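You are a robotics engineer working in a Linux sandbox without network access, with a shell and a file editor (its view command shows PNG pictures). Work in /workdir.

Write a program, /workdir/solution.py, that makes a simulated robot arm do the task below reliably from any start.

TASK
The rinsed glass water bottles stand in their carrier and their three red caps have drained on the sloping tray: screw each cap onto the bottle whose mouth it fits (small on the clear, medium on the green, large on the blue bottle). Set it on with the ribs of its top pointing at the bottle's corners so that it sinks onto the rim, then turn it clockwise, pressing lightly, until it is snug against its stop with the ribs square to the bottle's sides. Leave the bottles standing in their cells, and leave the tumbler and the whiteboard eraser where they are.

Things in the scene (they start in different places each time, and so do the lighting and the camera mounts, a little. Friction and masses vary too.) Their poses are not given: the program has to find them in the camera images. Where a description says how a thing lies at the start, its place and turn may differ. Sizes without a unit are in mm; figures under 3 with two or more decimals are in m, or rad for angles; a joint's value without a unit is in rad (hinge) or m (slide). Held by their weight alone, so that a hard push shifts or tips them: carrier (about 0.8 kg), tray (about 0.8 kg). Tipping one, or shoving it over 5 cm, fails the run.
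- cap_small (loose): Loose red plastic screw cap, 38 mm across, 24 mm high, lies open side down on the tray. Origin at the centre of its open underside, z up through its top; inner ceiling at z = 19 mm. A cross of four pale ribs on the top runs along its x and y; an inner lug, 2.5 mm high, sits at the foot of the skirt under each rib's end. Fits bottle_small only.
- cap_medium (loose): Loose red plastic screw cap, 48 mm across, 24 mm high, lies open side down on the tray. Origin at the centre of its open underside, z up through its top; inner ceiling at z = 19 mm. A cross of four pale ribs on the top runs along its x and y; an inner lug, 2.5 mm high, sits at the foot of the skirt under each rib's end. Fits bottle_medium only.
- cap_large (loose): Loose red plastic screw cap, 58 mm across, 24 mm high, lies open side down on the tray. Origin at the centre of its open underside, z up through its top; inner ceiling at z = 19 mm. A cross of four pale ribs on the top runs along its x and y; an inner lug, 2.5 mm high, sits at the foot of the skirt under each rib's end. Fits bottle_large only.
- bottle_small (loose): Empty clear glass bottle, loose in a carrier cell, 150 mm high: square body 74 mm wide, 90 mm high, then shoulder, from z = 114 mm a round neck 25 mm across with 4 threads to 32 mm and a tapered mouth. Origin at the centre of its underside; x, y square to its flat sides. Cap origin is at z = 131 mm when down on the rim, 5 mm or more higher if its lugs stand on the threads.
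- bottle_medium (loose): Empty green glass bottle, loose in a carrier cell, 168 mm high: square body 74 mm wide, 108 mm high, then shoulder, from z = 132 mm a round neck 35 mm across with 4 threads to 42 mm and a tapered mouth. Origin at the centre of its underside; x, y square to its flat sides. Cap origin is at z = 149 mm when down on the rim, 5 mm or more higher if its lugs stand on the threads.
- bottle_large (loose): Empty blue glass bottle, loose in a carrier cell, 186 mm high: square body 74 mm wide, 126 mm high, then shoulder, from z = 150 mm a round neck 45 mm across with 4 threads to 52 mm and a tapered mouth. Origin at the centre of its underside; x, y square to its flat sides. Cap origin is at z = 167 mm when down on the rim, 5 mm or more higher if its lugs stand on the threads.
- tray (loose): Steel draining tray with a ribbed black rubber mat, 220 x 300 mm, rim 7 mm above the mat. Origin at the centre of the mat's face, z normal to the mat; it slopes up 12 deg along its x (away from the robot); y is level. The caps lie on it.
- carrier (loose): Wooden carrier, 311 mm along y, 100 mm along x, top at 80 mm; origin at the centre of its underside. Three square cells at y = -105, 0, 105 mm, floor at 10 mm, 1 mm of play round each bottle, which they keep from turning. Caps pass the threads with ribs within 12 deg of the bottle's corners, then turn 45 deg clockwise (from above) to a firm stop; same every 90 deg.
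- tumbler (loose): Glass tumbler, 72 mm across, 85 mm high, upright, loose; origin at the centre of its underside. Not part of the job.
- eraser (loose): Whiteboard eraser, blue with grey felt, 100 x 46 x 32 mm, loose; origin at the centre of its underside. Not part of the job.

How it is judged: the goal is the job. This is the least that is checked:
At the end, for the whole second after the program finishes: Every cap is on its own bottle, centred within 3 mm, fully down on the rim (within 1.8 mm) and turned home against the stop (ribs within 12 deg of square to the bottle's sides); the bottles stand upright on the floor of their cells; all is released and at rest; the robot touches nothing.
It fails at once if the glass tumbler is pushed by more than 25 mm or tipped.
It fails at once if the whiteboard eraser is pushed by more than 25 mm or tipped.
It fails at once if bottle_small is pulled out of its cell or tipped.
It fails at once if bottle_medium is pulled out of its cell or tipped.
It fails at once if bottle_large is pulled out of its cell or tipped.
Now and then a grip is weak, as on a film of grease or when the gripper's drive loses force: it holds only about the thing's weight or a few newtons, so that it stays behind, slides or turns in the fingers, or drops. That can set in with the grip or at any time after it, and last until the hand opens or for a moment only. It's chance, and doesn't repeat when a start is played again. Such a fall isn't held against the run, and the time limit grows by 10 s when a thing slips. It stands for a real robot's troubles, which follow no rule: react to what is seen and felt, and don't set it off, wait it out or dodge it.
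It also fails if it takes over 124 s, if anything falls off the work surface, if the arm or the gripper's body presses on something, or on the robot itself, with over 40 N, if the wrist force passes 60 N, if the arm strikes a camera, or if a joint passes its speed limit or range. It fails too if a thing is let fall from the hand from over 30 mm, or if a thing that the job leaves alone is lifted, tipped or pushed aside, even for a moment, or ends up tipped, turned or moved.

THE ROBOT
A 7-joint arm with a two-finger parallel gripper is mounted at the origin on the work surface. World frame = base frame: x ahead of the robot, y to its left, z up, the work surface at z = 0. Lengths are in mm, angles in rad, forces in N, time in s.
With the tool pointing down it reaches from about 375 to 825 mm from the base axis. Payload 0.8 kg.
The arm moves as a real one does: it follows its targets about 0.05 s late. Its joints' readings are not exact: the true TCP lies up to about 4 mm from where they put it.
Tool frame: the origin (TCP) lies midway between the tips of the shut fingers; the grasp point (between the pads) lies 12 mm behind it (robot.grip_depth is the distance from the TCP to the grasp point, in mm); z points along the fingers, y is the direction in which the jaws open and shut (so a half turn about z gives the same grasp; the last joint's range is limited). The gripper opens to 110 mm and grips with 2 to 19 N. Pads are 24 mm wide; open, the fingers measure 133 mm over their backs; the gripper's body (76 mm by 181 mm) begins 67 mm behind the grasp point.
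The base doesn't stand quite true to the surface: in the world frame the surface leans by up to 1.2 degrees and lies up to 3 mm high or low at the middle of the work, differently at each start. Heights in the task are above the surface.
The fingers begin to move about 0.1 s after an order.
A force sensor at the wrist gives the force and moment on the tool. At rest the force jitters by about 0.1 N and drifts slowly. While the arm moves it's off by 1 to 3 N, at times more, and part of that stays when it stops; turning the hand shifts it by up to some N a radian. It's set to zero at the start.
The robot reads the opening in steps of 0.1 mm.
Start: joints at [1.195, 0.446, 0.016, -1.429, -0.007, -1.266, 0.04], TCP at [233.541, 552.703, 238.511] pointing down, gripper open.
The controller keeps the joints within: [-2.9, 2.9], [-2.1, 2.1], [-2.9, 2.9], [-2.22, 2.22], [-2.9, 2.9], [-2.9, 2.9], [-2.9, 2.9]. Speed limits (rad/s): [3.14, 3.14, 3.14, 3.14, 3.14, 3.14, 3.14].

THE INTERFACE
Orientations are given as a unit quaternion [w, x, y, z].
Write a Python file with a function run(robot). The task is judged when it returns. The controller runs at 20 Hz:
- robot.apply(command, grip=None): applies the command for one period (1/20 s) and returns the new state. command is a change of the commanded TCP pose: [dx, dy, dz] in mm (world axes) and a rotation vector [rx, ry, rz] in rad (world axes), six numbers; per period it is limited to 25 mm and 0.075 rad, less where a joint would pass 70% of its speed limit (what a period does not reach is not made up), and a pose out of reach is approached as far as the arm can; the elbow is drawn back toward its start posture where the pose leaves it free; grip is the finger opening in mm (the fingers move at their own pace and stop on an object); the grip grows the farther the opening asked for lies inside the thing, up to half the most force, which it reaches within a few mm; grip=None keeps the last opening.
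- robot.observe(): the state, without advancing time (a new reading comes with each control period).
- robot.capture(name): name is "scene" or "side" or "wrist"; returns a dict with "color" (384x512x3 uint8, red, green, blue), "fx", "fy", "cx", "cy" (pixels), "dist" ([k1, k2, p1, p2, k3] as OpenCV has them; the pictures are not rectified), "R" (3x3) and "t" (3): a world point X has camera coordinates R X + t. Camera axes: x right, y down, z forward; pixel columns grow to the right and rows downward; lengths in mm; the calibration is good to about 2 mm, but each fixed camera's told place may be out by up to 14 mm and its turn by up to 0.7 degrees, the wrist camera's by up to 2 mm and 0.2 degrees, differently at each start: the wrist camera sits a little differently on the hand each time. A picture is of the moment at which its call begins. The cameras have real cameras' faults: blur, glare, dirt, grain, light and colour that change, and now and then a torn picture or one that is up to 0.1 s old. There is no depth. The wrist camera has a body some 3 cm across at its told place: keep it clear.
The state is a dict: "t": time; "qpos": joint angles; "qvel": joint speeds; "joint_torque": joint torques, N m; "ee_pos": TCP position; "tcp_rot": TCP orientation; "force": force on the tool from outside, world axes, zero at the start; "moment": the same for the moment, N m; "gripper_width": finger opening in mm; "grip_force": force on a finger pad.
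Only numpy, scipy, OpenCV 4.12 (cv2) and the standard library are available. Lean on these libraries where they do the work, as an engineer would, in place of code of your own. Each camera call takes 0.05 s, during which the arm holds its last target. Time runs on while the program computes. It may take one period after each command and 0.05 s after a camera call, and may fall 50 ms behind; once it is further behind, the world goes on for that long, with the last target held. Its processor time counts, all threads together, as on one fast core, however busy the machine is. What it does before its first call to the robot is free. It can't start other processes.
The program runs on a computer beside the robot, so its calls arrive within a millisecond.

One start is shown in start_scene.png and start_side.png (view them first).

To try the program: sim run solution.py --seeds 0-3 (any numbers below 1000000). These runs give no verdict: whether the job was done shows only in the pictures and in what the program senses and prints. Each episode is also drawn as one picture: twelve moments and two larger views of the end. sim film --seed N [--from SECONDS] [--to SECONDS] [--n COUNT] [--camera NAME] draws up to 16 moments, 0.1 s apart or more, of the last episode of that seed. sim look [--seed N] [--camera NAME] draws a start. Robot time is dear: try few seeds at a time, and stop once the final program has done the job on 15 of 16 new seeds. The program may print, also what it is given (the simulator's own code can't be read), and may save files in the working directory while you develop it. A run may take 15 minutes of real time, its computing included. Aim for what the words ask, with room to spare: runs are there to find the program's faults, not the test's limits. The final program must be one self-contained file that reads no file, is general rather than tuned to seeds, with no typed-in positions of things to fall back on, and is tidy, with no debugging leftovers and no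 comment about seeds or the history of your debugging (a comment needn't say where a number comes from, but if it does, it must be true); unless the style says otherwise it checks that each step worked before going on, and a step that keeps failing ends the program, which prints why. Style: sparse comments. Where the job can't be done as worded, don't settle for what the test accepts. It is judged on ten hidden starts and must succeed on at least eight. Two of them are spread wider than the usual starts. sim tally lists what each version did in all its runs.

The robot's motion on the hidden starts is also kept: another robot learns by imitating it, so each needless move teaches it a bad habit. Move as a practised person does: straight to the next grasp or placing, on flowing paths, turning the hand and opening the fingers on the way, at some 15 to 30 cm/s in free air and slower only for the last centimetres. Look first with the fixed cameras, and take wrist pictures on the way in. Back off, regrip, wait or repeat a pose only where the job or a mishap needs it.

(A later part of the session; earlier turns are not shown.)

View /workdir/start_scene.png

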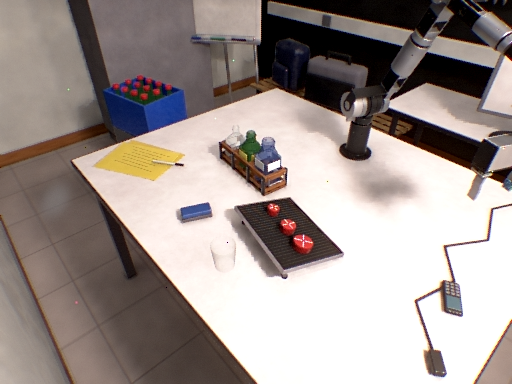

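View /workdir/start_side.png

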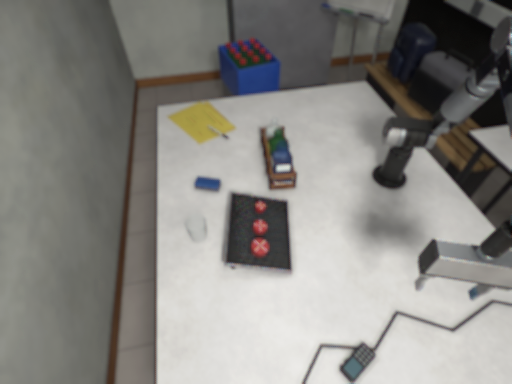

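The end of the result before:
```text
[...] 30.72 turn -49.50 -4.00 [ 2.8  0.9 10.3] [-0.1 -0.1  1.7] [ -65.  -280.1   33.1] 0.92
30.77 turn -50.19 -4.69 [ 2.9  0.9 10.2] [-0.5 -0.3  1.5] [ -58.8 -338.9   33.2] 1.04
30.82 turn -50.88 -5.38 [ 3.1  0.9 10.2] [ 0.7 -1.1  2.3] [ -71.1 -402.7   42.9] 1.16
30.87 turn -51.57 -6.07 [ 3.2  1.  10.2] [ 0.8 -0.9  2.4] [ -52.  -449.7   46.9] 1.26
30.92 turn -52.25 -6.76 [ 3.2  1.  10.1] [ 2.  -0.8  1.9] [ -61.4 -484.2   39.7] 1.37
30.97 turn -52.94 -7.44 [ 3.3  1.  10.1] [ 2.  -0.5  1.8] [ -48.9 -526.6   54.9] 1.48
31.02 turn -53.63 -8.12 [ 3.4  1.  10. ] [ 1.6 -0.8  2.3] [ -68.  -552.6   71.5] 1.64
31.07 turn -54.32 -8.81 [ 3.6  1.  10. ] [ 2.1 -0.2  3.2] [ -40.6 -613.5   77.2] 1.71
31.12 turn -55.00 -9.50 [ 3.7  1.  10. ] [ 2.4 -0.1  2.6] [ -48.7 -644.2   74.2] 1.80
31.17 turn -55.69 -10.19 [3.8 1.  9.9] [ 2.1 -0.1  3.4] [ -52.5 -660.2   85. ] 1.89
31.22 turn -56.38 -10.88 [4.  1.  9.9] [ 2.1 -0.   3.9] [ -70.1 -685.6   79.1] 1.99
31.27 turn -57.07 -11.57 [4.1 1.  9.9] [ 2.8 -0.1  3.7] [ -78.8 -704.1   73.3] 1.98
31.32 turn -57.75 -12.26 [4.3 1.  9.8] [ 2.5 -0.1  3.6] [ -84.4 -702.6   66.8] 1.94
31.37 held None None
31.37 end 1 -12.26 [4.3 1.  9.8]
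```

```bash
cd /workdir; cat > mont.py <<'E'
import pickle,sys,cv2,numpy as np
steps,pics=pickle.load(open(f'd/s{sys.argv[1]}.pkl','rb'))
ts=[float(x) for x in sys.argv[2:]]
ims=[]
for t in ts:
    n,st,c=min(pics,key=lambda p:abs(p[1]['t']-t))
    im=c['color'][:,:,::-1].copy();cv2.putText(im,'%.2f'%st['t'],(5,20),0,.7,(0,255,255),2);ims.append(im)
while len(ims)%4: ims.append(ims[0]*0)
cv2.imwrite('m.png',np.vstack([np.hstack(ims[i:i+4]) for i in range(0,len(ims),4)]))
E
python3 mont.py 1 2.4 2.9 3.17 4.5 5.3 5.77 6.27 10 12.3 12.8 14.7 16.97 17.47 20.65 23.2 23.47
python3 - <<'E'
import pickle,numpy as np
np.set_printoptions(precision=2,suppress=True,linewidth=200)
steps,pics=pickle.load(open('/workdir/d/s1.pkl','rb'))
for s,c,g in steps:
    if 3.1<s['t']<4.2 or 9.9<s['t']<10.6: print(round(s['t'],2),s['ee_pos'],c[:3],g,s['gripper_width'],round(s['grip_force'],1),s['force'],s['moment'])
E
```

View /workdir/m.png

```text
3.12 [475.35 -46.76  67.01] [ 0.84 -0.39 -5.04] 56.0 55.99 0.0 [-0.11 -0.59  0.47] [ 0.02  0.11 -0.  ]
3.22 [475.68 -46.69  60.45] [ 0.66 -0.47 -4.74] 56.0 55.99 0.0 [-0.39  0.3   0.09] [0.03 0.13 0.  ]
3.27 [476.54 -47.03  57.44] [ 0.46 -0.38 -2.6 ] 56.0 55.99 0.0 [-0.36  0.21 -0.59] [ 0.01  0.11 -0.01]
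3.32 [476.82 -47.26  54.33] [ 0.23 -0.23 -2.18] 56.0 55.99 0.0 [-0.91 -0.06 -0.61] [ 0.03  0.12 -0.  ]
3.37 [476.91 -47.46  51.86] [ 0.3  -0.19 -1.69] 56.0 55.99 0.0 [-1.31 -0.24 -0.61] [0.02 0.11 0.  ]
3.42 [477.08 -47.65  50.02] [ 0.32 -0.15 -1.43] 56.0 55.99 0.0 [-0.07  0.06  0.61] [ 0.02  0.11 -0.01]
3.47 [477.25 -47.8   48.72] [ 0.07 -0.06 -0.21] 56.0 55.99 0.0 [-0.67  0.01 -0.01] [ 0.03  0.1  -0.  ]
3.52 [477.26 -47.86  48.31] [ 0.02 -0.01  0.1 ] 26.0 55.99 0.0 [-0.88  0.01 -0.09] [0.01 0.12 0.  ]
3.57 [477.31 -47.87  48.32] [0. 0. 0.] 26.0 55.99 0.0 [-0.68  0.08 -0.2 ] [ 0.04  0.11 -0.01]
3.62 [477.31 -47.88  48.32] [0. 0. 0.] 26.0 52.91 0.0 [-0.51  0.13 -0.1 ] [ 0.03  0.11 -0.  ]
3.67 [477.31 -47.88  48.33] [0. 0. 0.] 26.0 47.190000000000005 0.0 [-0.63  0.15 -0.05] [ 0.02  0.1  -0.  ]
3.72 [477.31 -47.88  48.32] [0. 0. 0.] 26.0 40.59 0.0 [-0.58  0.02  0.04] [ 0.02  0.12 -0.01]
3.77 [477.32 -47.89  48.33] [0. 0. 0.] 26.0 37.400000000000006 9.5 [-0.65  0.07  0.17] [0.01 0.11 0.01]
3.82 [477.33 -47.89  48.33] [0. 0. 0.] 26.0 37.400000000000006 9.5 [-0.47 -0.14  0.27] [-0.02  0.12 -0.02]
3.87 [477.34 -47.88  48.31] [0. 0. 0.] 26.0 37.400000000000006 9.5 [-1.06 -0.16  1.13] [-0.05  0.14 -0.02]
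3.92 [477.34 -47.89  48.3 ] [0. 0. 0.] 26.0 37.400000000000006 9.5 [-1.37  0.01  1.91] [-0.04  0.16 -0.01]
3.97 [477.35 -47.88  48.28] [0. 0. 0.] 26.0 37.400000000000006 9.5 [-1.4  -0.06  2.4 ] [-0.04  0.18 -0.01]
4.02 [477.35 -47.89  48.28] [0. 0. 0.] 26.0 37.400000000000006 9.5 [-1.71  0.14  2.82] [-0.    0.19 -0.01]
4.07 [477.35 -47.89  48.27] [0. 0. 0.] 26.0 37.400000000000006 9.5 [-1.74  0.25  3.38] [-0.01  0.23 -0.02]
4.12 [477.36 -47.89  48.26] [0. 0. 0.] 26.0 37.400000000000006 9.5 [-2.03  0.22  3.72] [-0.    0.24 -0.  ]
4.17 [477.36 -47.89  48.25] [0. 0. 0.] 26.0 37.400000000000006 9.5 [-2.3   0.24  3.91] [ 0.    0.26 -0.01]
9.92 [443.41 194.46 155.35] [-0.07  0.01  0.24] 26.0 37.400000000000006 9.5 [-2.95  0.93  6.16] [0.03 0.3  0.24]
9.97 [443.41 194.44 155.34] [-0.18  0.05  0.31] 26.0 37.400000000000006 9.5 [-2.63  0.88  6.13] [0.04 0.23 0.29]
10.07 [443.39 194.44 155.33] [0. 0. 0.] 56.0 37.400000000000006 9.5 [-2.23  1.06  6.69] [0.06 0.24 0.31]
10.12 [443.4  194.45 155.36] [0. 0. 0.] 56.0 37.400000000000006 9.5 [-2.81  0.37  5.45] [-0.04  0.33  0.32]
10.17 [443.61 194.36 155.21] [0. 0. 0.] 56.0 40.480000000000004 0.0 [-1.15  0.7   0.51] [-0.   -0.02 -0.03]
10.22 [443.84 194.29 155.17] [0. 0. 0.] 56.0 46.2 0.0 [-0.74  0.15  0.37] [-0.   -0.01 -0.01]
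10.27 [444.07 194.33 155.43] [0. 0. 0.] 56.0 52.14 0.0 [-0.65  0.18  0.42] [-0.02 -0.01 -0.02]
10.32 [444.31 194.44 155.88] [0. 0. 0.] 56.0 54.67 0.0 [-0.61  0.01  0.06] [-0.01  0.   -0.01]
10.37 [444.53 194.53 156.51] [0.   0.   1.62] 56.0 55.550000000000004 0.0 [-0.78  0.33  0.03] [-0.01 -0.02 -0.01]
10.42 [443.76 194.16 157.85] [0.   0.   3.25] 56.0 55.88 0.0 [-1.38  0.37 -0.61] [-0.   -0.01 -0.02]
10.47 [442.04 193.32 160.21] [0.   0.   4.87] 56.0 55.99 0.0 [-0.91  0.11 -0.38] [-0.01 -0.01 -0.01]
10.52 [439.97 192.31 164.88] [ 0.    0.   10.88] 56.0 55.99 0.0 [-0.93 -1.53 -2.6 ] [-0.02  0.03 -0.01]
```

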